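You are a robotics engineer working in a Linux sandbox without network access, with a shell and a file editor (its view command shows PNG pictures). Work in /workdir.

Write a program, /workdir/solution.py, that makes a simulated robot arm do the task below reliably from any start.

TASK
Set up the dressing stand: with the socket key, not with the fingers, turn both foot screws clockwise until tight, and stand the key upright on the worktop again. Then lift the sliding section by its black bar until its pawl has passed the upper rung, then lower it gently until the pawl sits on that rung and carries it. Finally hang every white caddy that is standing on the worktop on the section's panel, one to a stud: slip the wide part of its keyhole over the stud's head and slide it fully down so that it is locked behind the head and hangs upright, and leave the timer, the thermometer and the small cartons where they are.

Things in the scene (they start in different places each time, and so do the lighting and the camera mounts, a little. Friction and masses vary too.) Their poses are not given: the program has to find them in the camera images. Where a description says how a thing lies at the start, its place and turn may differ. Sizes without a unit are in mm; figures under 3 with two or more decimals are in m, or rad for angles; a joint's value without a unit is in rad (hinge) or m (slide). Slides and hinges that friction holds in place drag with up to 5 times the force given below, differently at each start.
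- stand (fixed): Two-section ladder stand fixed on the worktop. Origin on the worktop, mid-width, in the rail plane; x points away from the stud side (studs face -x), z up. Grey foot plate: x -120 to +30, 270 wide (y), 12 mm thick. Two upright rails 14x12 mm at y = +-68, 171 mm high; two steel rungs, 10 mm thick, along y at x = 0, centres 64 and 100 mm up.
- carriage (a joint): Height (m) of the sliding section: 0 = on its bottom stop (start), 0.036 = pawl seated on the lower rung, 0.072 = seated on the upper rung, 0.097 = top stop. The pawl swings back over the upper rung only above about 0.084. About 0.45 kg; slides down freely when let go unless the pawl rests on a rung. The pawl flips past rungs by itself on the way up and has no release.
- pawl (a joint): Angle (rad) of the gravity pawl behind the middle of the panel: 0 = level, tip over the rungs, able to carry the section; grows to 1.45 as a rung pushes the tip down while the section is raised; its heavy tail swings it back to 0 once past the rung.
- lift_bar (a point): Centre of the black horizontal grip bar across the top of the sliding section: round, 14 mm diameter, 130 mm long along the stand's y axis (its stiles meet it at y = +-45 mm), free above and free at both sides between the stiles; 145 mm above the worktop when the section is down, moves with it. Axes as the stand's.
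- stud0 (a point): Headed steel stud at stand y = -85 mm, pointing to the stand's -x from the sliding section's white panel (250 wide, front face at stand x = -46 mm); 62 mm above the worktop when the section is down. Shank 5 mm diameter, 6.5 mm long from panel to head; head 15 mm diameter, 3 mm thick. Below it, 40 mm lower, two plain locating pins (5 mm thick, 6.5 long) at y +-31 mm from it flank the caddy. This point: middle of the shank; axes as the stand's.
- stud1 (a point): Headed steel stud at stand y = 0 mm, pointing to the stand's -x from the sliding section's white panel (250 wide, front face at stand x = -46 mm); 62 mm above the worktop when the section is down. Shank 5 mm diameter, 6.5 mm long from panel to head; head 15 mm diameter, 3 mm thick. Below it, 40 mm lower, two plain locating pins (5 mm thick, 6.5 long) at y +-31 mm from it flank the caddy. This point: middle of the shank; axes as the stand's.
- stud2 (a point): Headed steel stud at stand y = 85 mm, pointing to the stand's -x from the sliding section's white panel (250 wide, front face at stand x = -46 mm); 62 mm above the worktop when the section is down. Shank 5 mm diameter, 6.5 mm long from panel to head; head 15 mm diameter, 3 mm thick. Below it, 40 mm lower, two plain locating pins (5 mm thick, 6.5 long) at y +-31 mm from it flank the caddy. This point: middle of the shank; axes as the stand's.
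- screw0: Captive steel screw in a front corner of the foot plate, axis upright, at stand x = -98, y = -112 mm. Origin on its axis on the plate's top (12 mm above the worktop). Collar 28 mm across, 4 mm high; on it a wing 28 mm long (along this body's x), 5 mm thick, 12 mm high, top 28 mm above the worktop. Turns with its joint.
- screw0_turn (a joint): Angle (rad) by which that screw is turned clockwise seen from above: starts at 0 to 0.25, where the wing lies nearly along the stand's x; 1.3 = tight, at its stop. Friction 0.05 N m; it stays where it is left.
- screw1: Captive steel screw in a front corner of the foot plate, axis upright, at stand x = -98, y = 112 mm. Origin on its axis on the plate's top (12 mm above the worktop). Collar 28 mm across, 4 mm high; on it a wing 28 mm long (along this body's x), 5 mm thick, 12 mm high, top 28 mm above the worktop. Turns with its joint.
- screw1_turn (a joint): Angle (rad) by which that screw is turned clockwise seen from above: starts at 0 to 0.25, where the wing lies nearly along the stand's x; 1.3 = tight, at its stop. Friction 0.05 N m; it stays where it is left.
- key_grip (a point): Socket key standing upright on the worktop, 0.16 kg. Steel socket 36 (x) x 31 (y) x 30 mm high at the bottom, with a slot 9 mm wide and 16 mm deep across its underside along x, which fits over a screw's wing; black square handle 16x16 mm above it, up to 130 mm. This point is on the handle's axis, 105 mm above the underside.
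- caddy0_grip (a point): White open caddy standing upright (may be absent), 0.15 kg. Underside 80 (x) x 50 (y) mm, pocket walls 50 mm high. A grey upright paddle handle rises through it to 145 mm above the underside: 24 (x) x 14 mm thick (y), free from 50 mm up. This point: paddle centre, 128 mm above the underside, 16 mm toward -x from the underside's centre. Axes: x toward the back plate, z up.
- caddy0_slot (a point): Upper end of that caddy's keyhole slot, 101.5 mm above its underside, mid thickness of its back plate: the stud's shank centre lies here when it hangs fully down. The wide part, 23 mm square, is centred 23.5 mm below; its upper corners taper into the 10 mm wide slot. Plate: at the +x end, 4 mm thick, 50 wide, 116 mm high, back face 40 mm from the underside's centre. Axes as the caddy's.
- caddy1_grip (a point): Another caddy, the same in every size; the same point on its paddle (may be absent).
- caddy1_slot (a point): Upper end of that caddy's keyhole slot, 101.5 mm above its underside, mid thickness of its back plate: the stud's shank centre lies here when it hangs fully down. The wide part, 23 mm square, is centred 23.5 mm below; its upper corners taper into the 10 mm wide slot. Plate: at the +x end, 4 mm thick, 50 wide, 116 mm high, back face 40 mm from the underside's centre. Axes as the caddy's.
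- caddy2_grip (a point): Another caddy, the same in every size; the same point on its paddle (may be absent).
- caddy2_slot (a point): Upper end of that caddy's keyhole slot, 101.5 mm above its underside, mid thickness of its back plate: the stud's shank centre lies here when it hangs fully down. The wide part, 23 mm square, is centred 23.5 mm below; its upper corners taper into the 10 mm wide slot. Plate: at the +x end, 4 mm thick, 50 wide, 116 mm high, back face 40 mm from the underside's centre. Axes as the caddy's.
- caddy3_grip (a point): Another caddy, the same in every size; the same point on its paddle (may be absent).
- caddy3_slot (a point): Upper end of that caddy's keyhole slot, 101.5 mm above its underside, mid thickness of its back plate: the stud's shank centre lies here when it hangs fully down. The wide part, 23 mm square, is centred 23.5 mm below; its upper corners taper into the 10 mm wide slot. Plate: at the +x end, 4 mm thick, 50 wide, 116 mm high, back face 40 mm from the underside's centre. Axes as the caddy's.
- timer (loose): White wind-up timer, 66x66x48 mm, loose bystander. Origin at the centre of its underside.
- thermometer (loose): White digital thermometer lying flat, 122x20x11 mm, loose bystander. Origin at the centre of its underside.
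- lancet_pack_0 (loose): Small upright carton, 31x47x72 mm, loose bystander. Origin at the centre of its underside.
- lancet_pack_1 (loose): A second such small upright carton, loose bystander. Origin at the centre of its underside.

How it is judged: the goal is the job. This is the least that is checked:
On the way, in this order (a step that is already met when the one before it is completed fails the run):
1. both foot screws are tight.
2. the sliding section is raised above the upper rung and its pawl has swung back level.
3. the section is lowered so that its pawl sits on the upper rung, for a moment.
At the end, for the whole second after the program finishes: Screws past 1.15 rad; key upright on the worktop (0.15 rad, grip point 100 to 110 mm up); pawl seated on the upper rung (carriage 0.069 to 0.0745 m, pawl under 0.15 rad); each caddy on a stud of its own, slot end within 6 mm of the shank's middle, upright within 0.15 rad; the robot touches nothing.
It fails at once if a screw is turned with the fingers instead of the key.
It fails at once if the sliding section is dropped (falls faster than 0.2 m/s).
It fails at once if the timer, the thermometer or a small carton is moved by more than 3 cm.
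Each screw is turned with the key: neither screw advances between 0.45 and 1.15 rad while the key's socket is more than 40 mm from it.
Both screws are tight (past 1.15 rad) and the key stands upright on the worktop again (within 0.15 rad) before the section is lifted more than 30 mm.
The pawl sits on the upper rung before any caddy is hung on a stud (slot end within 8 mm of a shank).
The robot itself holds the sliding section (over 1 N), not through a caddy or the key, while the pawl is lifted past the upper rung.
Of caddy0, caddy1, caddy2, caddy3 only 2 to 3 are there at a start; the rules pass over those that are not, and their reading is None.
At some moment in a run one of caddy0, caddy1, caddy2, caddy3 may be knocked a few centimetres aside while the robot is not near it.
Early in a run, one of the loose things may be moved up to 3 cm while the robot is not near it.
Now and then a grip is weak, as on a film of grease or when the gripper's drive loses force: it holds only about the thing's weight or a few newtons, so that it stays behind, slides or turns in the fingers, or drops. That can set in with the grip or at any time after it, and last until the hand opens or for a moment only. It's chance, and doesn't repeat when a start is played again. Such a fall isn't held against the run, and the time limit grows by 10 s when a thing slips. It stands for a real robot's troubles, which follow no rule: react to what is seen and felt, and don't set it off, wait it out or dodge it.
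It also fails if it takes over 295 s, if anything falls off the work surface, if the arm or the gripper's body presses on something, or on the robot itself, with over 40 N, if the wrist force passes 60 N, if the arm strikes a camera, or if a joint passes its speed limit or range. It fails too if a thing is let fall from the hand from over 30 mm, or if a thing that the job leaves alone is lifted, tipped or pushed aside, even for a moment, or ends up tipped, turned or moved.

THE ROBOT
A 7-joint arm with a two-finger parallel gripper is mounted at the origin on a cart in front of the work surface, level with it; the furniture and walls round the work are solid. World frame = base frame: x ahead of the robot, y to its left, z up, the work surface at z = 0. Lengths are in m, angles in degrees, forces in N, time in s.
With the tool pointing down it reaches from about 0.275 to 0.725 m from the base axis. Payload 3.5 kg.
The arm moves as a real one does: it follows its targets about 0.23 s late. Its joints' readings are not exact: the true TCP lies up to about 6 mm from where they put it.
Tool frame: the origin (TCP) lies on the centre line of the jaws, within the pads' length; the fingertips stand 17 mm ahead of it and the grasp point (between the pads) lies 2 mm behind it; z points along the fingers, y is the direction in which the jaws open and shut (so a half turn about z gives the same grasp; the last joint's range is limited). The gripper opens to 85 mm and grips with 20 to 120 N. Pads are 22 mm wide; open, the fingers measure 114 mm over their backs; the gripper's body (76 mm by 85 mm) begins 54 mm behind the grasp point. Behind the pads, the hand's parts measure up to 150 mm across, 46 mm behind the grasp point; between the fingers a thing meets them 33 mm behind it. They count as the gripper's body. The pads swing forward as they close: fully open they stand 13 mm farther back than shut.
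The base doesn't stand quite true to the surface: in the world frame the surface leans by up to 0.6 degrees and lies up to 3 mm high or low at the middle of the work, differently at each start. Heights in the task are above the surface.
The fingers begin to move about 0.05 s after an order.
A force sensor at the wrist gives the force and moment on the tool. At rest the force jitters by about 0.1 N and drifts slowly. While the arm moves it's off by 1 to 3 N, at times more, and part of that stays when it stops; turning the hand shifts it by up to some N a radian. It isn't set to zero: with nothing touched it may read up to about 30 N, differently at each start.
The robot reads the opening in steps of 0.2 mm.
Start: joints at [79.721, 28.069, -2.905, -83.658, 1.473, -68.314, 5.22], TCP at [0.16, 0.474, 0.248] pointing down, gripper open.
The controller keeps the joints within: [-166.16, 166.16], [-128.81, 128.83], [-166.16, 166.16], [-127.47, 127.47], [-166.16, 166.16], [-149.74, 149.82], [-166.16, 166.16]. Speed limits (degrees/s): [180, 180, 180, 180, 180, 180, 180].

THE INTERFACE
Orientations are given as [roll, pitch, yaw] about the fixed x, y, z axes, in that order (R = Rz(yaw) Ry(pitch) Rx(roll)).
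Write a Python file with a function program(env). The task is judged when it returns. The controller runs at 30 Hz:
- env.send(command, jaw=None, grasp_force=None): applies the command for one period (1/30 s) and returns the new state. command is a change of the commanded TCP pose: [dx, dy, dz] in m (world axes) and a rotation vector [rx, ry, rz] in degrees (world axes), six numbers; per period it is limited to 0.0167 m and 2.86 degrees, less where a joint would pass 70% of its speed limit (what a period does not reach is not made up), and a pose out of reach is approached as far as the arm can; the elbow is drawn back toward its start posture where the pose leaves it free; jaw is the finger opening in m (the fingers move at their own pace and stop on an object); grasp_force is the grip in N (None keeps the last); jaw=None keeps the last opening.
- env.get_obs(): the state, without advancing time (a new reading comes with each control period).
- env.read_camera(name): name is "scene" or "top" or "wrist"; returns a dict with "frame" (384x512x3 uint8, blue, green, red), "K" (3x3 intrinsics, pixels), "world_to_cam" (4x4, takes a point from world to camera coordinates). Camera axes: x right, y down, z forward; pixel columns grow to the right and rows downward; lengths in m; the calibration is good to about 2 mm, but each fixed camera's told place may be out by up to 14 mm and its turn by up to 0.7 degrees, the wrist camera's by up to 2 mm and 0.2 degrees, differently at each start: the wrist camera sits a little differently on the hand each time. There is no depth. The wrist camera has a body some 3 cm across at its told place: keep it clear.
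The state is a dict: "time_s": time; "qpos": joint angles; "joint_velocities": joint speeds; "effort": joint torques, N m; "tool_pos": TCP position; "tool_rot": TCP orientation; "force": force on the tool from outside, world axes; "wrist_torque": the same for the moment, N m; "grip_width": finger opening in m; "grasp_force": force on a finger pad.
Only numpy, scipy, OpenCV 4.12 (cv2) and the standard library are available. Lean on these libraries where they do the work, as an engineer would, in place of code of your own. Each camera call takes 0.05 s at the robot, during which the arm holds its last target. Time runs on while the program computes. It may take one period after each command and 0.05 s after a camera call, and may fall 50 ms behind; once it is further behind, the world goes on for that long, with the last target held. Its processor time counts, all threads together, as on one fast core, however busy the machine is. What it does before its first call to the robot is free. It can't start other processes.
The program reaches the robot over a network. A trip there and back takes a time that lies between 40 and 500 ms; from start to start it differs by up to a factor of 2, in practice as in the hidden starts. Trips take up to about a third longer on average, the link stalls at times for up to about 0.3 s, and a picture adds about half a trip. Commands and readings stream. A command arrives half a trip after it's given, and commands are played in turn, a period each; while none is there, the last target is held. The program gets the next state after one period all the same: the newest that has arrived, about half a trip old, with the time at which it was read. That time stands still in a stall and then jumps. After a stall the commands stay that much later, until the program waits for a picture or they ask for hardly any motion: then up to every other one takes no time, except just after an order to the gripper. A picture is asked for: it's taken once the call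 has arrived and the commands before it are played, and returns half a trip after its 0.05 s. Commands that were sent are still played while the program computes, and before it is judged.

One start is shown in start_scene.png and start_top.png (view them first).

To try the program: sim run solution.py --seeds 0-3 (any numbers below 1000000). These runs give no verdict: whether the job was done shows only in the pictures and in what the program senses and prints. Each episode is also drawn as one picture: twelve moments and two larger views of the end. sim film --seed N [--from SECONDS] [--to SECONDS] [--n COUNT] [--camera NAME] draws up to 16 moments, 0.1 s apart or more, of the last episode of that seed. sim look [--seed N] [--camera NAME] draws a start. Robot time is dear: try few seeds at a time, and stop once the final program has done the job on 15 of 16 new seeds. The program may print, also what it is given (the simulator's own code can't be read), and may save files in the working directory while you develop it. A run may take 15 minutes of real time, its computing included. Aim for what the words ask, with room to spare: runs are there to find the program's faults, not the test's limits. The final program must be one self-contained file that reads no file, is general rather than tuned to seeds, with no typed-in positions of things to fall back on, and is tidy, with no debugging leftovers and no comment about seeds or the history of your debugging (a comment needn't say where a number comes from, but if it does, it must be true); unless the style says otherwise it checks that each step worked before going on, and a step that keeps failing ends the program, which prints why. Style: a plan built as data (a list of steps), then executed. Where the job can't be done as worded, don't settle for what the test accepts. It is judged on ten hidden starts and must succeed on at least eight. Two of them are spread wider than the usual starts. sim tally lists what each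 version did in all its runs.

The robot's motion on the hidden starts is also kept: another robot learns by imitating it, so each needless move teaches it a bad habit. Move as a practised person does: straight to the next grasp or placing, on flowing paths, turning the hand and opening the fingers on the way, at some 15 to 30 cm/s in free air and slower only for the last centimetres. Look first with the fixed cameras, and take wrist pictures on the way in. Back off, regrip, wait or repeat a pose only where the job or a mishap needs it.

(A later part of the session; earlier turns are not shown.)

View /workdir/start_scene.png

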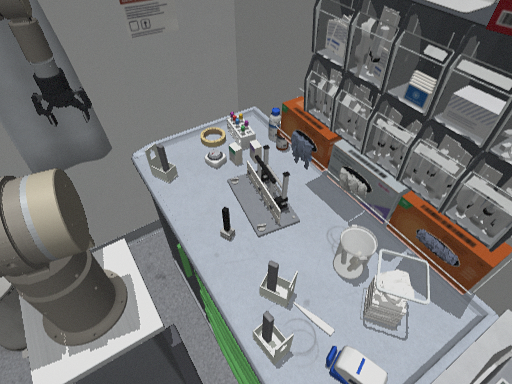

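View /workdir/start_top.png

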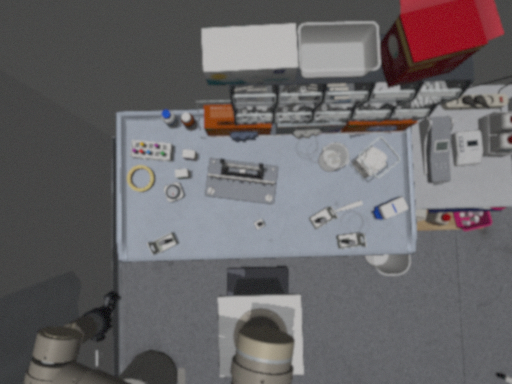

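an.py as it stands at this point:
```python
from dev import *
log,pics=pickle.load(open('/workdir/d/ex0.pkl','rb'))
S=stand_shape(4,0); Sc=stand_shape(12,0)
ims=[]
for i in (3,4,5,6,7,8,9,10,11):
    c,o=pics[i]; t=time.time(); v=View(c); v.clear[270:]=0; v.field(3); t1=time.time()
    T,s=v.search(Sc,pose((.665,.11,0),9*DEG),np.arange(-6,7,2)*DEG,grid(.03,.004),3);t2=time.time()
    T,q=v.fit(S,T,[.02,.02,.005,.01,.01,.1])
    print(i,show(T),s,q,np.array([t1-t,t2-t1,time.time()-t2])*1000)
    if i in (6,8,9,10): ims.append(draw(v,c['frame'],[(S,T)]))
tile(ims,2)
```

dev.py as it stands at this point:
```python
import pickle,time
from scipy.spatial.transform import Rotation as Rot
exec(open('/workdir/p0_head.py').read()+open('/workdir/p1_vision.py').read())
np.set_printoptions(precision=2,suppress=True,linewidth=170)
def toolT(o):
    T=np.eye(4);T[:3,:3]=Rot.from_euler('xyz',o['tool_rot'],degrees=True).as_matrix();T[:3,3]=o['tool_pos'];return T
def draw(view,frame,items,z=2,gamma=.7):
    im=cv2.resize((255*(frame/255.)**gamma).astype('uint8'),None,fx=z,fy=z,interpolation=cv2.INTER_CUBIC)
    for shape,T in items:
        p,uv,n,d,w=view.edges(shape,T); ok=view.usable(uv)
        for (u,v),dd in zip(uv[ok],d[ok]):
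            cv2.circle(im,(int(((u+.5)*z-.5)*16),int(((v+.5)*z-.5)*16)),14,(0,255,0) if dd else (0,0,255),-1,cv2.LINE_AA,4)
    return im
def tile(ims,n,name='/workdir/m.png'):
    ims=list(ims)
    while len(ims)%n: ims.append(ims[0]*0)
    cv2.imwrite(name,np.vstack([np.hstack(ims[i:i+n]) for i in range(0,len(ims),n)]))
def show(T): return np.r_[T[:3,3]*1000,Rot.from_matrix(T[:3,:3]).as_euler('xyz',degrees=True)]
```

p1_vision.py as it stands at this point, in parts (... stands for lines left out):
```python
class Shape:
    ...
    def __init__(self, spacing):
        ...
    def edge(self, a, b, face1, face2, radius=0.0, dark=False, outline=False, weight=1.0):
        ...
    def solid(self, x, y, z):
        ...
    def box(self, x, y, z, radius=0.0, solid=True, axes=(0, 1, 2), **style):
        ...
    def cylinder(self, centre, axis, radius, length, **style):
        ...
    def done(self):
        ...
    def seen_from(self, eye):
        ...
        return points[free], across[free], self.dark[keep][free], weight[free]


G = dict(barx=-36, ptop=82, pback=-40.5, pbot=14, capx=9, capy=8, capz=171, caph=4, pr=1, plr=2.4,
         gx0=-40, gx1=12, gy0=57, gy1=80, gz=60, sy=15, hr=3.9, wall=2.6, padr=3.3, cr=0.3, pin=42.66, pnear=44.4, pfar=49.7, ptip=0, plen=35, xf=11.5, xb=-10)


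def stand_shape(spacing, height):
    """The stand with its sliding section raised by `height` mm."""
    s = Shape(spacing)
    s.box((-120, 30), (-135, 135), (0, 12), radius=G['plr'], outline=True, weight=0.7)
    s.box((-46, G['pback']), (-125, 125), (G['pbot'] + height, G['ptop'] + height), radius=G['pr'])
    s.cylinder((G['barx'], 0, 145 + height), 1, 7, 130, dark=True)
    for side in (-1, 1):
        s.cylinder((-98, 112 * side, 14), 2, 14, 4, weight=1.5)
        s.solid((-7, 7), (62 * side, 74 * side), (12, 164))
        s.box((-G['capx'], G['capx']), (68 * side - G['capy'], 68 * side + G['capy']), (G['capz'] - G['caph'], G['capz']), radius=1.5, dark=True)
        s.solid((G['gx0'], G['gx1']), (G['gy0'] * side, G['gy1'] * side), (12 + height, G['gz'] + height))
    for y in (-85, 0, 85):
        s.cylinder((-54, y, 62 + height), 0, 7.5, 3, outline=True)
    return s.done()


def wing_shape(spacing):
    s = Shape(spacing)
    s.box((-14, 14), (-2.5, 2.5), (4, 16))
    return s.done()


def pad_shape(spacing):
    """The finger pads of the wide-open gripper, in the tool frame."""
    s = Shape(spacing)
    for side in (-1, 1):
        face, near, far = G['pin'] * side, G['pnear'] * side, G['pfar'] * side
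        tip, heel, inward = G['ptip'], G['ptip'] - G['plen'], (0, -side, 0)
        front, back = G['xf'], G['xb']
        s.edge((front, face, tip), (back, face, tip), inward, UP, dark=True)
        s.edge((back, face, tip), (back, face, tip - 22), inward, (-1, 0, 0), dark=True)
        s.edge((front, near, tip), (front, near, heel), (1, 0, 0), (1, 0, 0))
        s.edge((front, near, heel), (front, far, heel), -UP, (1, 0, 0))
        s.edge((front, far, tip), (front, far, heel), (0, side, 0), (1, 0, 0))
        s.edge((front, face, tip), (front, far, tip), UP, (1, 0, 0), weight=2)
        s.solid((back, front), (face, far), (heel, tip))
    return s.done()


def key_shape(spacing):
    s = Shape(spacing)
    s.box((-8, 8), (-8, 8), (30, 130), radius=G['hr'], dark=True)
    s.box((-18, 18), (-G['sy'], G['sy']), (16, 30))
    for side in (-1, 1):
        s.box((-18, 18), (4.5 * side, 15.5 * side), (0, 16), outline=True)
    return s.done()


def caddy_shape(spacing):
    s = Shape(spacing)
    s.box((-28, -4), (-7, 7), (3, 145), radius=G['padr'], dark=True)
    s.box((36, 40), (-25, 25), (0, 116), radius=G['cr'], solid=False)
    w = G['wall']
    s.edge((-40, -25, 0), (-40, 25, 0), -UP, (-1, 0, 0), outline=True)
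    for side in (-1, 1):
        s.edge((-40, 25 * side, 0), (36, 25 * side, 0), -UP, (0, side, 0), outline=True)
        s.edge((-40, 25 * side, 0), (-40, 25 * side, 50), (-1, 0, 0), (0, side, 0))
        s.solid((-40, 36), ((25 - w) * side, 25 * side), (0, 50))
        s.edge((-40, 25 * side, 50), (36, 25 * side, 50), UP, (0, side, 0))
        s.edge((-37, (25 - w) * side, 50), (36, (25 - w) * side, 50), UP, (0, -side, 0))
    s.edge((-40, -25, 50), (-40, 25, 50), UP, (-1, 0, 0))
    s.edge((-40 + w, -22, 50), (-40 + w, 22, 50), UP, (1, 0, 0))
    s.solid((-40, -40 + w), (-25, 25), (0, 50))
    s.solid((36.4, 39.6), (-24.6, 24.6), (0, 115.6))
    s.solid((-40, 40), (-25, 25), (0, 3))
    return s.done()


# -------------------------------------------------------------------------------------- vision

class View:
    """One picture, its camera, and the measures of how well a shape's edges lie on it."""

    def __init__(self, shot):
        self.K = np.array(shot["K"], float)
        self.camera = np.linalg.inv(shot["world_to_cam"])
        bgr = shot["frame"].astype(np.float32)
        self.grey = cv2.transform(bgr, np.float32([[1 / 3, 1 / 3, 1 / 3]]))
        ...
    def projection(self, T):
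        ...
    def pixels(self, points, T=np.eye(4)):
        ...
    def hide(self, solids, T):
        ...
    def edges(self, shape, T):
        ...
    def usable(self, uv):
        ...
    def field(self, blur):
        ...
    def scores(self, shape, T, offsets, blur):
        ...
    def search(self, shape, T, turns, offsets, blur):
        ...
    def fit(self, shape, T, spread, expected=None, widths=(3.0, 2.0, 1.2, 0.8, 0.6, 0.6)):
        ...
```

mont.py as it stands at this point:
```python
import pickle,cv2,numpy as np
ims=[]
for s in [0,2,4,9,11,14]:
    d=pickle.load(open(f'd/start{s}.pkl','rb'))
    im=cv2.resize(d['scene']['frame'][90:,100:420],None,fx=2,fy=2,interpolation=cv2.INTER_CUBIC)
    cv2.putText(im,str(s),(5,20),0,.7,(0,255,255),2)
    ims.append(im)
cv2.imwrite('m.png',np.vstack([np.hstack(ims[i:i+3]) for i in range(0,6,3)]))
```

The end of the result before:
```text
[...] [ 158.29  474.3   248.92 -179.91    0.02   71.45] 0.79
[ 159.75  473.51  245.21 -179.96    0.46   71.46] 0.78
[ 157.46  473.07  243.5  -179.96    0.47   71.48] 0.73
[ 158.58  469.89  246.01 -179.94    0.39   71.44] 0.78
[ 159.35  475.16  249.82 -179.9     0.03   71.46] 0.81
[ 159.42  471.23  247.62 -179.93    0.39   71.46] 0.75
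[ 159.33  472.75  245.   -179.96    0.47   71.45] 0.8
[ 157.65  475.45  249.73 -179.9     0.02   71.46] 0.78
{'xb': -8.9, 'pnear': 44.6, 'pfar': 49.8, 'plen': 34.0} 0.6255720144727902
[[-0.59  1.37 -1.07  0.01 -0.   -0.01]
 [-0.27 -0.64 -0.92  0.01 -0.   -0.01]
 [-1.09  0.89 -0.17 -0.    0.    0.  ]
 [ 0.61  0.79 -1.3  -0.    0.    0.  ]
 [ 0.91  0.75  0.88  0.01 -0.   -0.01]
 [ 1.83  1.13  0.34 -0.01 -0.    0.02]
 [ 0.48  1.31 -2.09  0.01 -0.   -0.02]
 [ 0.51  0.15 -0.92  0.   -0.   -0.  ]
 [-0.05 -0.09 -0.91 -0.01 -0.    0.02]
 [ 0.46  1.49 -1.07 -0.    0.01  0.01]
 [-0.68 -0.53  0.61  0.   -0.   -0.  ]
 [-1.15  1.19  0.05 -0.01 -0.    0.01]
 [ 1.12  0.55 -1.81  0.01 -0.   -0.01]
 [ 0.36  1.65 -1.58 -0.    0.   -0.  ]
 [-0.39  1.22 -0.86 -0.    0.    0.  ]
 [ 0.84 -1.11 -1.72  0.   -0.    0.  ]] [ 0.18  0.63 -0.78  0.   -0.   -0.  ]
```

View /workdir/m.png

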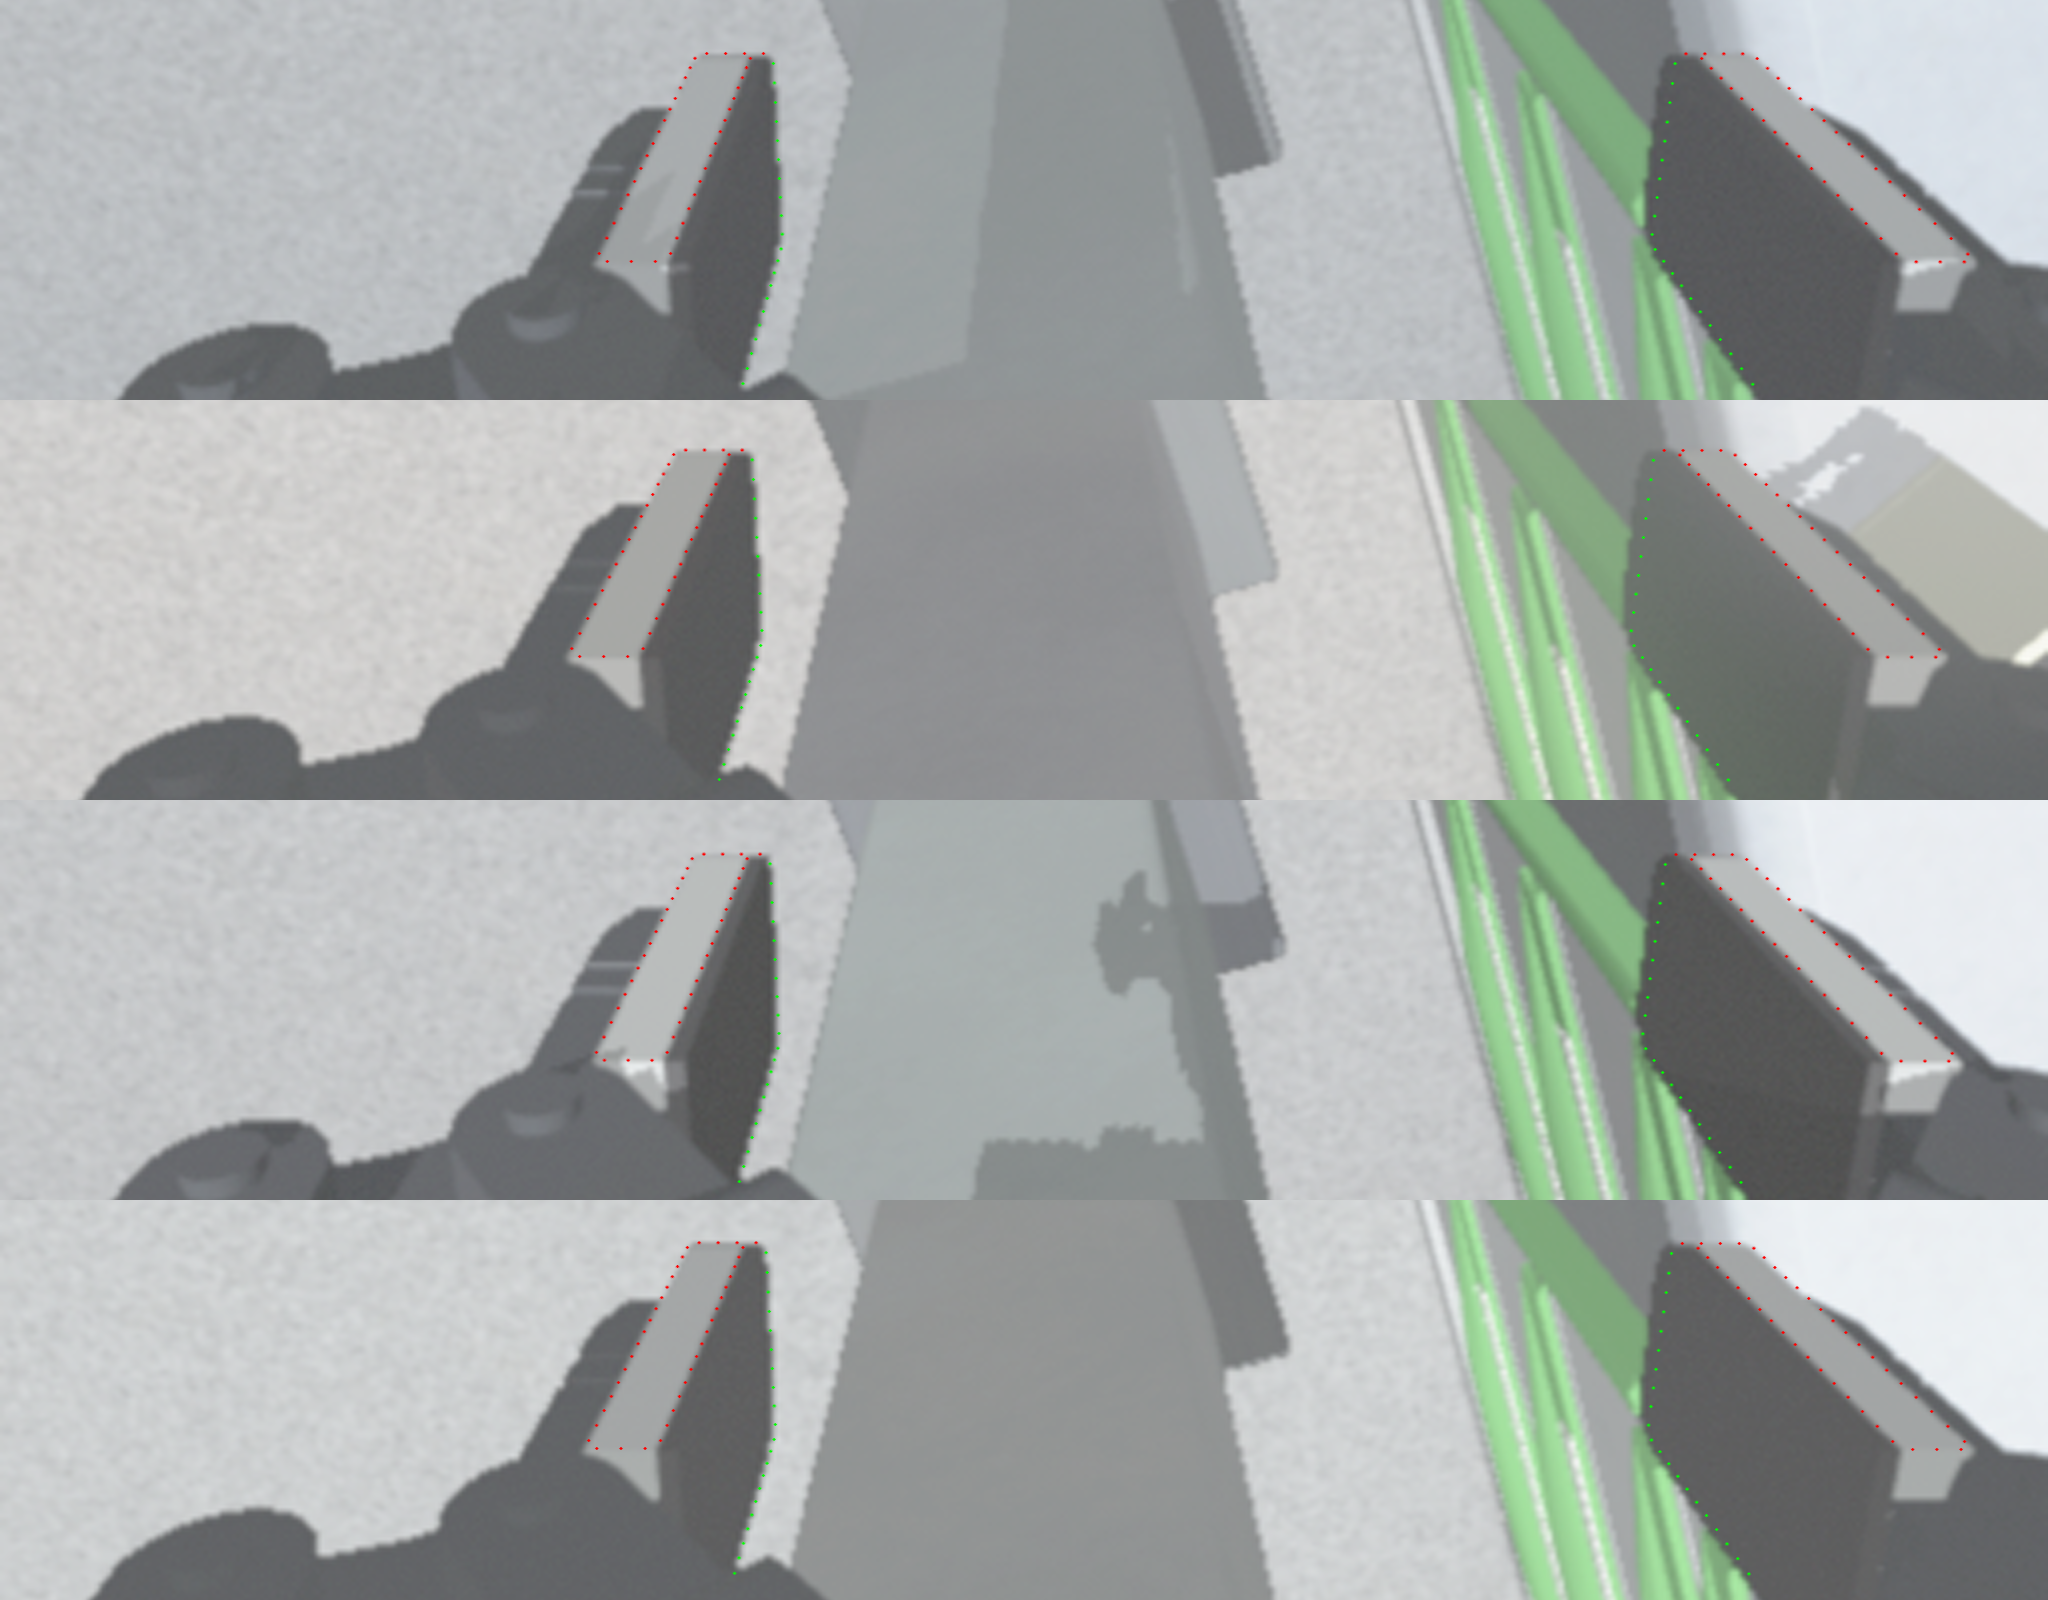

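```bash
cd /workdir; python3 - <<'E'
s=open('p1_vision.py').read()
a=s.index("G = dict("); b=s.index("# -------------------------------------------------------------------------------------- vision")
s=s[:a]+'''def stand_shape(spacing, height):
    """The stand with its sliding section raised by `height` mm."""
    s = Shape(spacing)
    s.box((-120, 30), (-135, 135), (0, 12), radius=2.4, outline=True, weight=0.7)
    s.box((-46, -40.5), (-125, 125), (14 + height, 82 + height), radius=1)
    s.cylinder((-36, 0, 145 + height), 1, 7, 130, dark=True)
    for side in (-1, 1):
        s.cylinder((-98, 112 * side, 14), 2, 14, 4, weight=1.5)
        s.box((-9, 9), (60 * side, 76 * side), (167, 171), radius=1.5, dark=True)
        s.solid((-7, 7), (62 * side, 74 * side), (12, 164))
        s.solid((-40, 12), (57 * side, 80 * side), (12 + height, 60 + height))
    for y in (-85, 0, 85):
        s.cylinder((-54, y, 62 + height), 0, 7.5, 3, outline=True, weight=1.5)
    return s.done()


def wing_shape(spacing):
    s = Shape(spacing)
    s.box((-14, 14), (-2.5, 2.5), (4, 16))
    return s.done()


def key_shape(spacing):
    s = Shape(spacing)
    s.box((-8, 8), (-8, 8), (26, 130), radius=3.9, dark=True, weight=0.6)
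    s.box((-18, 18), (-15, 15), (16, 30))
    for side in (-1, 1):
        s.box((-18, 18), (4.5 * side, 15.5 * side), (0, 16), outline=True)
    return s.done()


def caddy_shape(spacing):
    s = Shape(spacing)
    s.box((-28, -4), (-7, 7), (0, 145), radius=3.3, dark=True)
    s.box((36, 40), (-25, 25), (0, 116), radius=0.3, solid=False)
    s.solid((36.1, 39.9), (-24.9, 24.9), (0, 115.9))
    s.solid((-40, 40), (-25, 25), (0, 3))
    s.solid((-40, -37.4), (-25, 25), (0, 50))
    s.edge((-40, -25, 0), (-40, 25, 0), -UP, (-1, 0, 0), outline=True)
    s.edge((-40, -25, 50), (-40, 25, 50), UP, (-1, 0, 0))
    s.edge((-37.4, -22, 50), (-37.4, 22, 50), UP, (1, 0, 0))
    for side in (-1, 1):
        outer, inner, out = 25 * side, 22.4 * side, np.array([0, side, 0])
        s.solid((-40, 36), (inner, outer), (0, 50))
        s.edge((-40, outer, 0), (36, outer, 0), -UP, out, outline=True)
        s.edge((-40, outer, 0), (-40, outer, 50), (-1, 0, 0), out)
        s.edge((-40, outer, 50), (36, outer, 50), UP, out)
        s.edge((-37, inner, 50), (36, inner, 50), UP, -out)
    return s.done()


def pad_shape(spacing):
    """The grey sides of the wide-open finger pads as the wrist camera sees them, in the tool frame."""
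    s = Shape(spacing)
    x, tip, heel, front = 13.2, -3.9, -37.1, (1, 0, 0)
    for side in (-1, 1):
        inner, outer = 43.5 * side, 48.55 * side
        s.edge((x, inner, tip), (x, inner, heel), front, front)
        s.edge((x, outer, tip), (x, outer, heel), front, front)
        s.edge((x, 42 * side, tip), (x, outer, tip), front, front, weight=3)
        s.solid((-9, x - 1), (inner, outer), (heel, tip))
    return s.done()


COARSE, FINE = 0, 1
STAND = {height: (stand_shape(14, height), stand_shape(4, height)) for height in (0, 36, 72)}
KEY = key_shape(6), key_shape(2)
CADDY = caddy_shape(9), caddy_shape(3)
WING, PADS = wing_shape(1.5), pad_shape(2)
STAND_SKETCH = stand_shape(30, 0)


'''+s[b:]
open('p1_vision.py','w').write(s)
E
cat > p2_survey.py <<'E'

# ------------------------------------------------------------------ survey by the fixed cameras

WORK_X, WORK_Y = (0.26, 0.78), (-0.56, 0.56)
POST = np.array([-0.016, 0, 0])   # the paddle's axis in the caddy's frame


def work_grid(step):
    xs, ys = np.arange(*WORK_X, step), np.arange(*WORK_Y, step)
    return np.stack([*np.meshgrid(xs, ys, indexing="ij"), np.zeros((len(xs), len(ys)))], axis=2)


def find_stand(top, scene):
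    """The stand's pose as each of the two fixed cameras has it."""
    places = work_grid(0.014).reshape(-1, 3)
    places = places[(places[:, 0] > 0.45) & (np.abs(places[:, 1]) < 0.35)]
    guesses = []
    for yaw in np.arange(-72, 73, 8) * DEG:
        middle = pose((0.6, 0, 0), yaw)
        guesses.append(top.search(STAND_SKETCH, middle, [0], places - middle[:3, 3], 2))
    found = []
    for guess, _ in sorted(guesses, key=lambda g: -g[1])[:3]:
        in_top, a = top.search(STAND[0][COARSE], guess, np.arange(-4, 5, 2) * DEG, grid(0.012, 0.003), 0)
        in_scene, b = scene.search(STAND[0][COARSE], in_top, [0], grid(0.06, 0.004), 1)
        found.append((a + b, in_top, in_scene))
    score, in_top, in_scene = max(found, key=lambda f: f[0])
    in_scene, _ = scene.search(STAND[0][COARSE], in_scene, np.arange(-2, 3) * DEG, grid(0.006, 0.002), 0)
    return in_top, in_scene, score


def dark_posts(view, count):
    """Places on the worktop where something dark and slender seems to stand up to about 14 cm."""
    darkness = np.log(cv2.GaussianBlur(view.grey, (0, 0), 0.8) + 10)
    darkness = cv2.morphologyEx(darkness, cv2.MORPH_BLACKHAT, np.ones((15, 15))).clip(0, 0.7) * view.clear
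    places = work_grid(0.004)

    def at(height):
        uv = view.pixels(places.reshape(-1, 3) + height * UP).astype(np.float32)
        return cv2.remap(darkness, uv.reshape(*places.shape[:2], 2), None, cv2.INTER_LINEAR)

    shaft = np.array([at(height) for height in (0.06, 0.08, 0.1, 0.12)])
    merit = cv2.GaussianBlur(shaft.mean(0) + shaft.min(0) - 0.7 * at(0.175), (0, 0), 1)
    peaks = (merit == maximum_filter(merit, 11)) & (merit > 0.2)
    return places[peaks][np.argsort(-merit[peaks])][:count], np.sort(merit[peaks])[::-1]


def match_post(views, place, shape, axis, period):
    """Fit a shape with its post near a place. Returns its pose and its score in each view."""
    turns = np.arange(0, period, 15 * DEG)
    offsets = grid(0.02, 0.004)
    near = np.linalg.norm(offsets[:, None] - offsets, axis=2) < 0.009
    tables = np.array([[view.scores(shape, pose(place, t) @ pose(-axis), offsets, 1) for t in turns]
                       for view in views])
    tables[1] = np.where(near, tables[1][:, None], -1).max(2)
    i, j = np.unravel_index(tables.sum(0).argmax(), tables.shape[1:])
    return pose(place + offsets[j], turns[i]) @ pose(-axis), tables[:, i, j]

E
sed -i "s#open('/workdir/p1_vision.py').read())#open('/workdir/p1_vision.py').read()+open('/workdir/p2_survey.py').read())#" dev.py
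cat > an.py <<'E'
from dev import *
ims=[]
for s in range(16):
    d=pickle.load(open(f'd/start{s}.pkl','rb'));t=time.time()
    top,scene=View(d['top']),View(d['scene'])
    a,b,sc=find_stand(top,scene);t1=time.time()
    print(s,show(a)[[0,1,5]],(show(b)-show(a))[[0,1,5]],sc,round(t1-t,2))
    mid=pose((a[:3,3]+b[:3,3])/2,yaw_of(a))
    for v,T in ((top,a),(scene,b)): v.camera=pose(mid[:3,3]-T[:3,3])@v.camera
    C=[]
    for v in (scene,top):
        P,m=dark_posts(v,30)
        L=apply(np.linalg.inv(mid),P)
        ok=~((L[:,0]>-.13)&(np.abs(L[:,1])<.15))&(np.linalg.norm(P,axis=1)<.74)
        for p,mm in list(zip(P[ok],m[:30][ok]))[:8]:
            if all(np.linalg.norm(p-q)>.02 for q,_ in C): C.append((p,mm))
    items=[]
    for p,mm in C:
        K,ks=match_post((scene,top),p,KEY[0],0*POST,np.pi);Cd,cs=match_post((scene,top),p,CADDY[0],POST,2*np.pi)
        if max(ks.sum(),cs.sum())>.6: print('    ',p[:2]*1000,round(mm,2),'key',ks,show(K)[[0,1,5]],'caddy',cs,show(Cd)[[0,1,5]])
    print('   n',len(C),time.time()-t1)
E
python3 an.py
```

```text
0 [666. 106.   8.] [-8.  6.  1.] 0.80101776 0.16
     [468.  88.] 1.34 key [0.42 0.33] [472.  96. 135.] caddy [0.16 0.21] [483.31 107.31  45.  ]
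     [460. 280.] 1.33 key [0.2  0.32] [456. 260. 165.] caddy [0.48 0.5 ] [440.55 276.14 165.  ]
     [ 476. -328.] 1.32 key [0.37 0.27] [ 488. -312.   30.] caddy [0.5  0.43] [ 484.14 -339.45  -75.  ]
     [404. 416.] 0.83 key [0.19 0.35] [400. 416.  90.] caddy [0.42 0.37] [408.14 412.55 -75.  ]
   n 13 0.7844963073730469
1 [672.  -6.   0.] [ 16. -18.   1.] 0.97843367 0.15
     [348. 236.] 1.37 key [0.23 0.39] [348. 232. 120.] caddy [0.53 0.46] [340.   253.86 120.  ]
     [ 444. -304.] 1.35 key [0.36 0.42] [ 444. -296.  150.] caddy [0.54 0.53] [ 457.86 -308.    -30.  ]
     [500. -24.] 1.24 key [0.37 0.44] [496. -28.  90.] caddy [0.17 0.23] [500.  -8.  90.]
     [ 428. -452.] 0.77 key [0.22 0.4 ] [ 444. -452.   45.] caddy [0.11 0.35] [ 448.   -457.86  -60.  ]
     [ 448. -424.] 1.27 key [0.26 0.36] [ 456. -444.   30.] caddy [0.12 0.33] [ 460.   -453.86  -60.  ]
   n 12 0.7307264804840088
2 [ 607. -118.  -36.] [-20.   4.   0.] 0.910089 0.14
     [536. 324.] 1.37 key [0.23 0.37] [536. 324. 135.] caddy [0.47 0.47] [512.55 316.14 165.  ]
     [516.  68.] 1.35 key [0.28 0.47] [524.  80. 120.] caddy [0.18 0.34] [528.14  56.55 -75.  ]
     [524. 296.] 1.31 key [0.19 0.37] [532. 316.  45.] caddy [0.47 0.46] [512.55 316.14 165.  ]
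     [440. 432.] 1.3 key [0.24 0.39] [444. 444.  30.] caddy [0.4  0.45] [ 430.14  444.   -150.  ]
     [448. 460.] 1.3 key [0.2  0.46] [448. 464. 105.] caddy [0.4  0.44] [ 430.14  444.   -150.  ]
     [ 384. -268.] 1.19 key [0.3  0.38] [ 396. -252.    0.] caddy [0.55 0.42] [ 388. -244.   90.]
     [268. -96.] 1.16 key [0.38 0.22] [ 272. -116.   90.] caddy [0.22 0.19] [280. -68.  90.]
     [700. 200.] 0.98 key [0.21 0.51] [708. 208.  75.] caddy [0.15 0.4 ] [712.   205.86  60.  ]
     [628. 204.] 0.9 key [0.2  0.49] [628. 192.  90.] caddy [0.21 0.36] [648. 224.  90.]
   n 13 0.7907092571258545
3 [616.  64.  32.] [-8.  8.  0.] 0.92956483 0.14
     [468. -56.] 1.33 key [0.43 0.34] [476. -44. 150.] caddy [0.19 0.14] [ 456.    -73.86 -120.  ]
     [ 348. -420.] 1.21 key [0.23 0.44] [ 356. -408.   30.] caddy [0.19 0.55] [ 356.14 -435.45  -75.  ]
     [ 428. -460.] 1.16 key [0.2  0.42] [ 448. -460.   45.] caddy [0.08 0.33] [ 448.14 -483.45  -75.  ]
     [ 444. -308.] 1.15 key [0.32 0.47] [ 444. -308.  135.] caddy [0.48 0.5 ] [ 436.69 -315.31 -135.  ]
     [268.   0.] 1.15 key [0.3  0.33] [276.  12.  90.] caddy [0.23 0.21] [ 251.86  -11.45 -105.  ]
     [ 268. -144.] 1.12 key [0.35 0.26] [ 276. -128.   90.] caddy [0.22 0.23] [ 276.14 -159.45  -75.  ]
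     [ 448. -444.] 1.22 key [0.24 0.37] [ 456. -456.   30.] caddy [0.08 0.34] [ 448.14 -471.45  -75.  ]
     [ 396. -332.] 0.52 key [0.13 0.35] [ 416. -332.  120.] caddy [0.31 0.3 ] [ 423.31 -328.69   45.  ]
   n 13 0.8123495578765869
4 [646.   3.   6.] [8. 2. 1.] 0.88411295 0.14
     [480. -52.] 1.36 key [0.46 0.32] [484. -44. 120.] caddy [0.14 0.21] [501.86 -28.    30.  ]
     [444. 372.] 1.31 key [0.21 0.36] [444. 376.  60.] caddy [0.47 0.57] [448.   342.14 -60.  ]
     [ 360. -228.] 1.22 key [0.38 0.39] [ 352. -228.   75.] caddy [0.55 0.54] [ 355.86 -239.45 -105.  ]
     [ 420. -456.] 1.18 key [0.33 0.39] [ 440. -456.   30.] caddy [0.15 0.3 ] [ 440.14 -467.45  -75.  ]
     [412. 428.] 1.13 key [0.09 0.5 ] [404. 432.  15.] caddy [0.41 0.53] [ 400.55  443.86 -165.  ]
     [ 260. -116.] 0.85 key [0.3  0.32] [ 264. -112.   90.] caddy [0.23 0.27] [ 260.14 -143.45  -75.  ]
     [428. 440.] 1.21 key [0.13 0.43] [424. 456. 105.] caddy [0.41 0.53] [ 400.55  443.86 -165.  ]
     [452. 348.] 1.06 key [0.11 0.53] [468. 336.  30.] caddy [0.47 0.56] [448.   342.14 -60.  ]
     [ 368. -208.] 0.75 key [0.34 0.39] [ 352. -220.   75.] caddy [0.58 0.51] [ 355.86 -243.45 -105.  ]
     [ 340. -260.] 0.7 key [0.41 0.13] [ 340. -272.  165.] caddy [0.35 0.34] [ 356.14 -236.55   75.  ]
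   n 15 0.9046769142150879
5 [674. -50.  -6.] [ 2. -2.  0.] 1.0271772 0.14
     [444. 312.] 1.38 key [0.28 0.37] [440. 292.  30.] caddy [0.6  0.53] [432.   309.86 120.  ]
     [504.  24.] 1.36 key [0.42 0.37] [504.  24.  15.] caddy [0.22 0.15] [512.    37.86  60.  ]
     [436. 276.] 1.3 key [0.28 0.45] [436. 280.  30.] caddy [0.6  0.52] [432.   309.86 120.  ]
     [264. -96.] 1.17 key [0.37 0.26] [272. -80.  90.] caddy [0.23 0.25] [276. -68.  90.]
     [268.  40.] 1.16 key [0.39 0.29] [272.  40.  90.] caddy [0.3  0.17] [268.14  40.55 -75.  ]
     [ 344. -396.] 1.03 key [0.3  0.24] [ 360. -388.   60.] caddy [0.37 0.4 ] [ 348.14 -380.55   75.  ]
     [ 436. -460.] 0.96 key [0.32 0.38] [ 456. -456.   30.] caddy [0.11 0.32] [ 452.14 -479.45  -75.  ]
     [ 596. -400.] 0.96 key [0.29 0.37] [ 608. -396.   15.] caddy [0.16 0.28] [ 605.86 -388.     30.  ]
     [ 448. -432.] 1.32 key [0.26 0.43] [ 456. -452.   45.] caddy [0.11 0.32] [ 464.   -465.86  -60.  ]
     [ 372. -328.] 0.98 key [0.33 0.39] [ 360. -332.  165.] caddy [0.2  0.36] [ 355.86 -359.45 -105.  ]
     [ 344. -320.] 0.94 key [0.34 0.36] [ 360. -332.  165.] caddy [0.15 0.34] [ 355.86 -347.45 -105.  ]
     [448. 292.] 0.9 key [0.28 0.45] [436. 280.  30.] caddy [0.59 0.53] [432.   309.86 120.  ]
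   n 13 0.5699269771575928
6 [669. -14.   6.] [ 8. 22.  1.] 0.90013754 0.09
     [ 508. -312.] 1.31 key [0.33 0.41] [ 508. -308.    0.] caddy [0.56 0.55] [ 492. -312.  180.]
     [488. -36.] 1.29 key [0.48 0.37] [496. -24. 135.] caddy [0.19 0.2 ] [503.31 -16.69  45.  ]
     [516. 196.] 1.16 key [0.27 0.5 ] [508. 188.  45.] caddy [0.48 0.56] [ 504.69  196.69 -135.  ]
     [ 436. -460.] 1.03 key [0.31 0.36] [ 452. -460.   30.] caddy [0.13 0.3 ] [ 459.45 -439.86   15.  ]
     [272.  20.] 1.03 key [0.31 0.36] [276.  24.  90.] caddy [0.27 0.21] [276.14   4.55 -75.  ]
     [ 452. -436.] 1.01 key [0.27 0.34] [ 448. -456.   30.] caddy [0.16 0.3 ] [ 459.45 -439.86   15.  ]
   n 13 0.48408007621765137
7 [641. -61. -22.] [-12.   0.  -1.] 0.9236275 0.09
     [424. -72.] 1.37 key [0.5  0.38] [428. -64. 120.] caddy [0.21 0.23] [445.86 -72.   -30.  ]
     [ 484. -248.] 1.32 key [0.3  0.51] [ 488. -232.   60.] caddy [0.5  0.56] [ 476.   -261.86 -120.  ]
     [ 260. -116.] 1.17 key [0.38 0.23] [ 264. -124.   90.] caddy [0.27 0.27] [ 264. -148.  -90.]
     [504. 176.] 1.12 key [0.24 0.39] [500. 164.  90.] caddy [0.55 0.58] [ 491.86  140.55 -105.  ]
     [ 448. -436.] 1.33 key [0.26 0.42] [ 444. -452.   30.] caddy [0.19 0.33] [ 464.   -469.86  -60.  ]
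     [ 476. -292.] 0.63 key [0.22 0.28] [ 476. -284.  120.] caddy [0.31 0.35] [ 476.   -258.14   60.  ]
     [ 448. -276.] 0.6 key [0.39 0.22] [ 452. -284.  150.] caddy [0.32 0.36] [ 476.   -258.14   60.  ]
     [492. 152.] 0.51 key [0.26 0.49] [484. 132. 165.] caddy [0.54 0.56] [ 491.86  140.55 -105.  ]
   n 14 0.48674559593200684
8 [618. -42. -12.] [12.  0.  0.] 0.99274683 0.1
     [372. 308.] 1.38 key [0.21 0.31] [376. 312.  90.] caddy [0.47 0.45] [ 352.55  295.86 -165.  ]
     [468. 220.] 1.36 key [0.23 0.4 ] [468. 212.  15.] caddy [0.51 0.53] [487.45 232.14  15.  ]
     [428. -16.] 1.35 key [0.46 0.31] [432.  -8.  90.] caddy [0.18 0.19] [448. -16.   0.]
     [ 384. -384.] 1.17 key [0.42 0.4 ] [ 392. -376.  150.] caddy [0.6  0.49] [ 400.   -362.14   60.  ]
     [268.  12.] 1.14 key [0.29 0.34] [276.  28.  90.] caddy [0.2  0.27] [276.  -4. -90.]
     [ 452. -444.] 1.26 key [0.28 0.35] [ 464. -460.   30.] caddy [0.17 0.33] [ 452.14 -475.45  -75.  ]
     [ 404. -312.] 0.89 key [0.2  0.37] [ 412. -328.  150.] caddy [0.24 0.37] [ 408.   -341.86 -120.  ]
     [ 432. -328.] 0.76 key [0.26 0.23] [ 416. -320.  135.] caddy [0.29 0.33] [ 408.   -349.86 -120.  ]
   n 12 0.44276905059814453
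9 [669.  14.  14.] [-18.   6.   1.] 0.8845334 0.09
     [516. 392.] 1.38 key [0.28 0.46] [516. 376.  75.] caddy [0.27 0.55] [496.55 388.14 165.  ]
     [452.  12.] 1.36 key [0.41 0.33] [452.  16. 150.] caddy [0.15 0.17] [430.14  20.   150.  ]
     [ 460. -256.] 1.32 key [0.31 0.46] [ 468. -248.  165.] caddy [0.44 0.51] [ 456.   -265.86 -120.  ]
     [456. 272.] 1.25 key [0.26 0.43] [460. 276.   0.] caddy [0.48 0.51] [456. 288.  90.]
     [272.  44.] 1.17 key [0.41 0.33] [276.  56.  90.] caddy [0.2  0.36] [280.   8. -90.]
     [268. -80.] 1.16 key [0.34 0.26] [276. -64.  90.] caddy [0.24 0.3 ] [280. -56.  90.]
     [ 428. -456.] 1.09 key [0.29 0.33] [ 440. -452.   30.] caddy [0.16 0.35] [ 443.45 -435.86   15.  ]
     [ 448. -428.] 1.29 key [0.24 0.37] [ 444. -448.   30.] caddy [0.18 0.33] [ 447.45 -435.86   15.  ]
     [516. 372.] 1.17 key [0.28 0.46] [516. 376.  75.] caddy [0.27 0.55] [496.55 388.14 165.  ]
     [612. 228.] 0.74 key [0.17 0.55] [612. 220.  75.] caddy [0.11 0.28] [632.14 251.45  75.  ]
   n 13 0.49018239974975586
10 [649. -25. -24.] [12.  8.  1.] 0.9336051 0.11
     [500.  68.] 1.34 key [0.41 0.32] [500.  68.  30.] caddy [0.21 0.15] [513.86  80.    30.  ]
     [ 392. -184.] 1.08 key [0.34 0.22] [ 404. -180.   45.] caddy [0.55 0.46] [ 403.31 -168.69   45.  ]
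     [436. 296.] 1.05 key [0.25 0.34] [436. 292.  30.] caddy [0.52 0.45] [453.86 320.    30.  ]
     [ 596. -392.] 0.67 key [0.32 0.28] [ 604. -392.   15.] caddy [0.17 0.22] [ 625.86 -372.     30.  ]
   n 13 0.5381953716278076
11 [576.  56. -12.] [  0. -10.   1.] 0.8477134 0.09
     [340. 332.] 1.38 key [0.24 0.42] [344. 352. 135.] caddy [0.53 0.46] [351.31 320.69 -45.  ]
     [ 500. -184.] 1.34 key [0.2  0.41] [ 500. -176.   90.] caddy [0.51 0.45] [ 500. -172.   90.]
     [ 404. -128.] 1.26 key [0.34 0.28] [ 396. -136.   15.] caddy [0.22 0.25] [ 387.86 -159.45 -105.  ]
     [ 428. -332.] 1.24 key [0.31 0.42] [ 416. -344.   75.] caddy [0.51 0.41] [ 443.45 -340.14  -15.  ]
     [516. 260.] 0.74 key [0.21 0.44] [524. 248. 135.] caddy [0.18 0.28] [523.31 263.31  45.  ]
   n 12 0.4713597297668457
12 [593.  42. -34.] [  0. -16.   1.] 0.8617817 0.11
     [420. 372.] 1.38 key [0.08 0.48] [412. 372.  30.] caddy [0.39 0.53] [ 410.14  376.   -150.  ]
     [444. 116.] 1.34 key [0.43 0.42] [448. 128. 120.] caddy [0.19 0.19] [467.45 132.14  15.  ]
     [ 448. -180.] 1.31 key [0.38 0.45] [ 448. -172.  165.] caddy [0.51 0.58] [ 467.45 -180.14  -15.  ]
     [ 428. -452.] 1.26 key [0.27 0.39] [ 448. -448.   30.] caddy [0.16 0.32] [ 444.14 -463.45  -75.  ]
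     [272.  20.] 1.11 key [0.23 0.39] [276.  16.  90.] caddy [0.32 0.2 ] [ 267.86    4.55 -105.  ]
     [ 492. -196.] 0.87 key [0.16 0.46] [ 488. -188.  165.] caddy [0.29 0.4 ] [ 474.14 -180.    150.  ]
     [ 444. -432.] 1.27 key [0.25 0.47] [ 452. -448.   45.] caddy [0.15 0.35] [ 448.14 -463.45  -75.  ]
     [380. 220.] 0.7 key [0.34 0.5 ] [376. 224.   0.] caddy [0.52 0.57] [376. 236.  90.]
   n 13 0.4486212730407715
13 [691.  62.   0.] [-14.  -8.   0.] 0.93364024 0.09
     [500. -36.] 1.35 key [0.39 0.34] [500. -32.  60.] caddy [0.21 0.15] [508.   -22.14  60.  ]
     [488. 164.] 1.34 key [0.26 0.43] [488. 164. 120.] caddy [0.49 0.54] [492.   142.14 -60.  ]
     [ 360. -316.] 1.27 key [0.44 0.4 ] [ 364. -320.    0.] caddy [0.54 0.52] [ 380. -316.    0.]
     [476. 128.] 1.17 key [0.08 0.63] [496. 120. 120.] caddy [0.45 0.38] [488.   134.14 -60.  ]
     [388. 300.] 1.08 key [0.28 0.39] [392. 300. 105.] caddy [0.48 0.49] [388.14 264.55 -75.  ]
     [ 460. -428.] 1.05 key [0.27 0.42] [ 460. -448.   30.] caddy [0.13 0.31] [ 468.   -457.86  -60.  ]
     [392. 272.] 0.56 key [0.21 0.45] [380. 256.  15.] caddy [0.47 0.49] [388.14 264.55 -75.  ]
   n 13 0.47554826736450195
14 [677.  56.   8.] [ 0.  2. -1.] 0.957918 0.08
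     [448. -48.] 1.34 key [0.49 0.14] [452. -40.  45.] caddy [0.2  0.16] [459.31 -36.69  45.  ]
     [ 476. -156.] 1.02 key [0.27 0.39] [ 488. -140.   45.] caddy [0.43 0.48] [ 493.86 -160.    -30.  ]
     [ 420. -236.] 0.97 key [0.31 0.38] [ 432. -220.   90.] caddy [0.53 0.45] [ 428. -236.  -90.]
     [ 260. -132.] 0.89 key [0.32 0.28] [ 268. -116.   90.] caddy [0.21 0.24] [ 272. -140.  -90.]
     [260.  40.] 0.85 key [0.31 0.37] [268.  32.  90.] caddy [0.24 0.18] [ 243.86    8.55 -105.  ]
     [260.  76.] 0.84 key [0.26 0.34] [268.  76.  75.] caddy [0.26 0.15] [ 235.86   60.55 -105.  ]
     [ 456. -420.] 1.26 key [0.28 0.32] [ 456. -440.   30.] caddy [0.14 0.28] [ 455.45 -423.86   15.  ]
     [ 508. -476.] 0.95 key [0.18 0.43] [ 496. -480.  105.] caddy [0.07 0.45] [ 484.55 -468.14 -165.  ]
     [ 432. -204.] 0.74 key [0.31 0.42] [ 432. -220.   90.] caddy [0.53 0.47] [ 428. -236.  -90.]
   n 14 0.6774115562438965
15 [632.  23.  20.] [ -4. -14.   0.] 0.9957785 0.1
     [ 424. -216.] 1.39 key [0.37 0.47] [ 420. -216.  165.] caddy [0.52 0.6 ] [ 439.45 -220.14  -15.  ]
     [456. -84.] 1.35 key [0.48 0.4 ] [456. -80. 135.] caddy [0.16 0.23] [ 444.69  -95.31 -135.  ]
     [472. 268.] 1.35 key [0.25 0.51] [476. 280. 105.] caddy [0.46 0.54] [484.14 272.55 -75.  ]
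     [264.  12.] 1.2 key [0.37 0.31] [268.  32.  90.] caddy [0.31 0.2 ] [ 263.86   -3.45 -105.  ]
     [ 464. -236.] 0.92 key [0.18 0.42] [ 460. -228.  165.] caddy [0.2  0.45] [ 444.55 -219.86  165.  ]
     [ 452. -436.] 1.14 key [0.22 0.47] [ 444. -452.   45.] caddy [0.19 0.36] [ 456.   -461.86  -60.  ]
     [ 592. -392.] 0.81 key [0.25 0.37] [ 600. -396.   15.] caddy [0.15 0.36] [ 609.86 -372.     30.  ]
   n 13 0.5730361938476562
```

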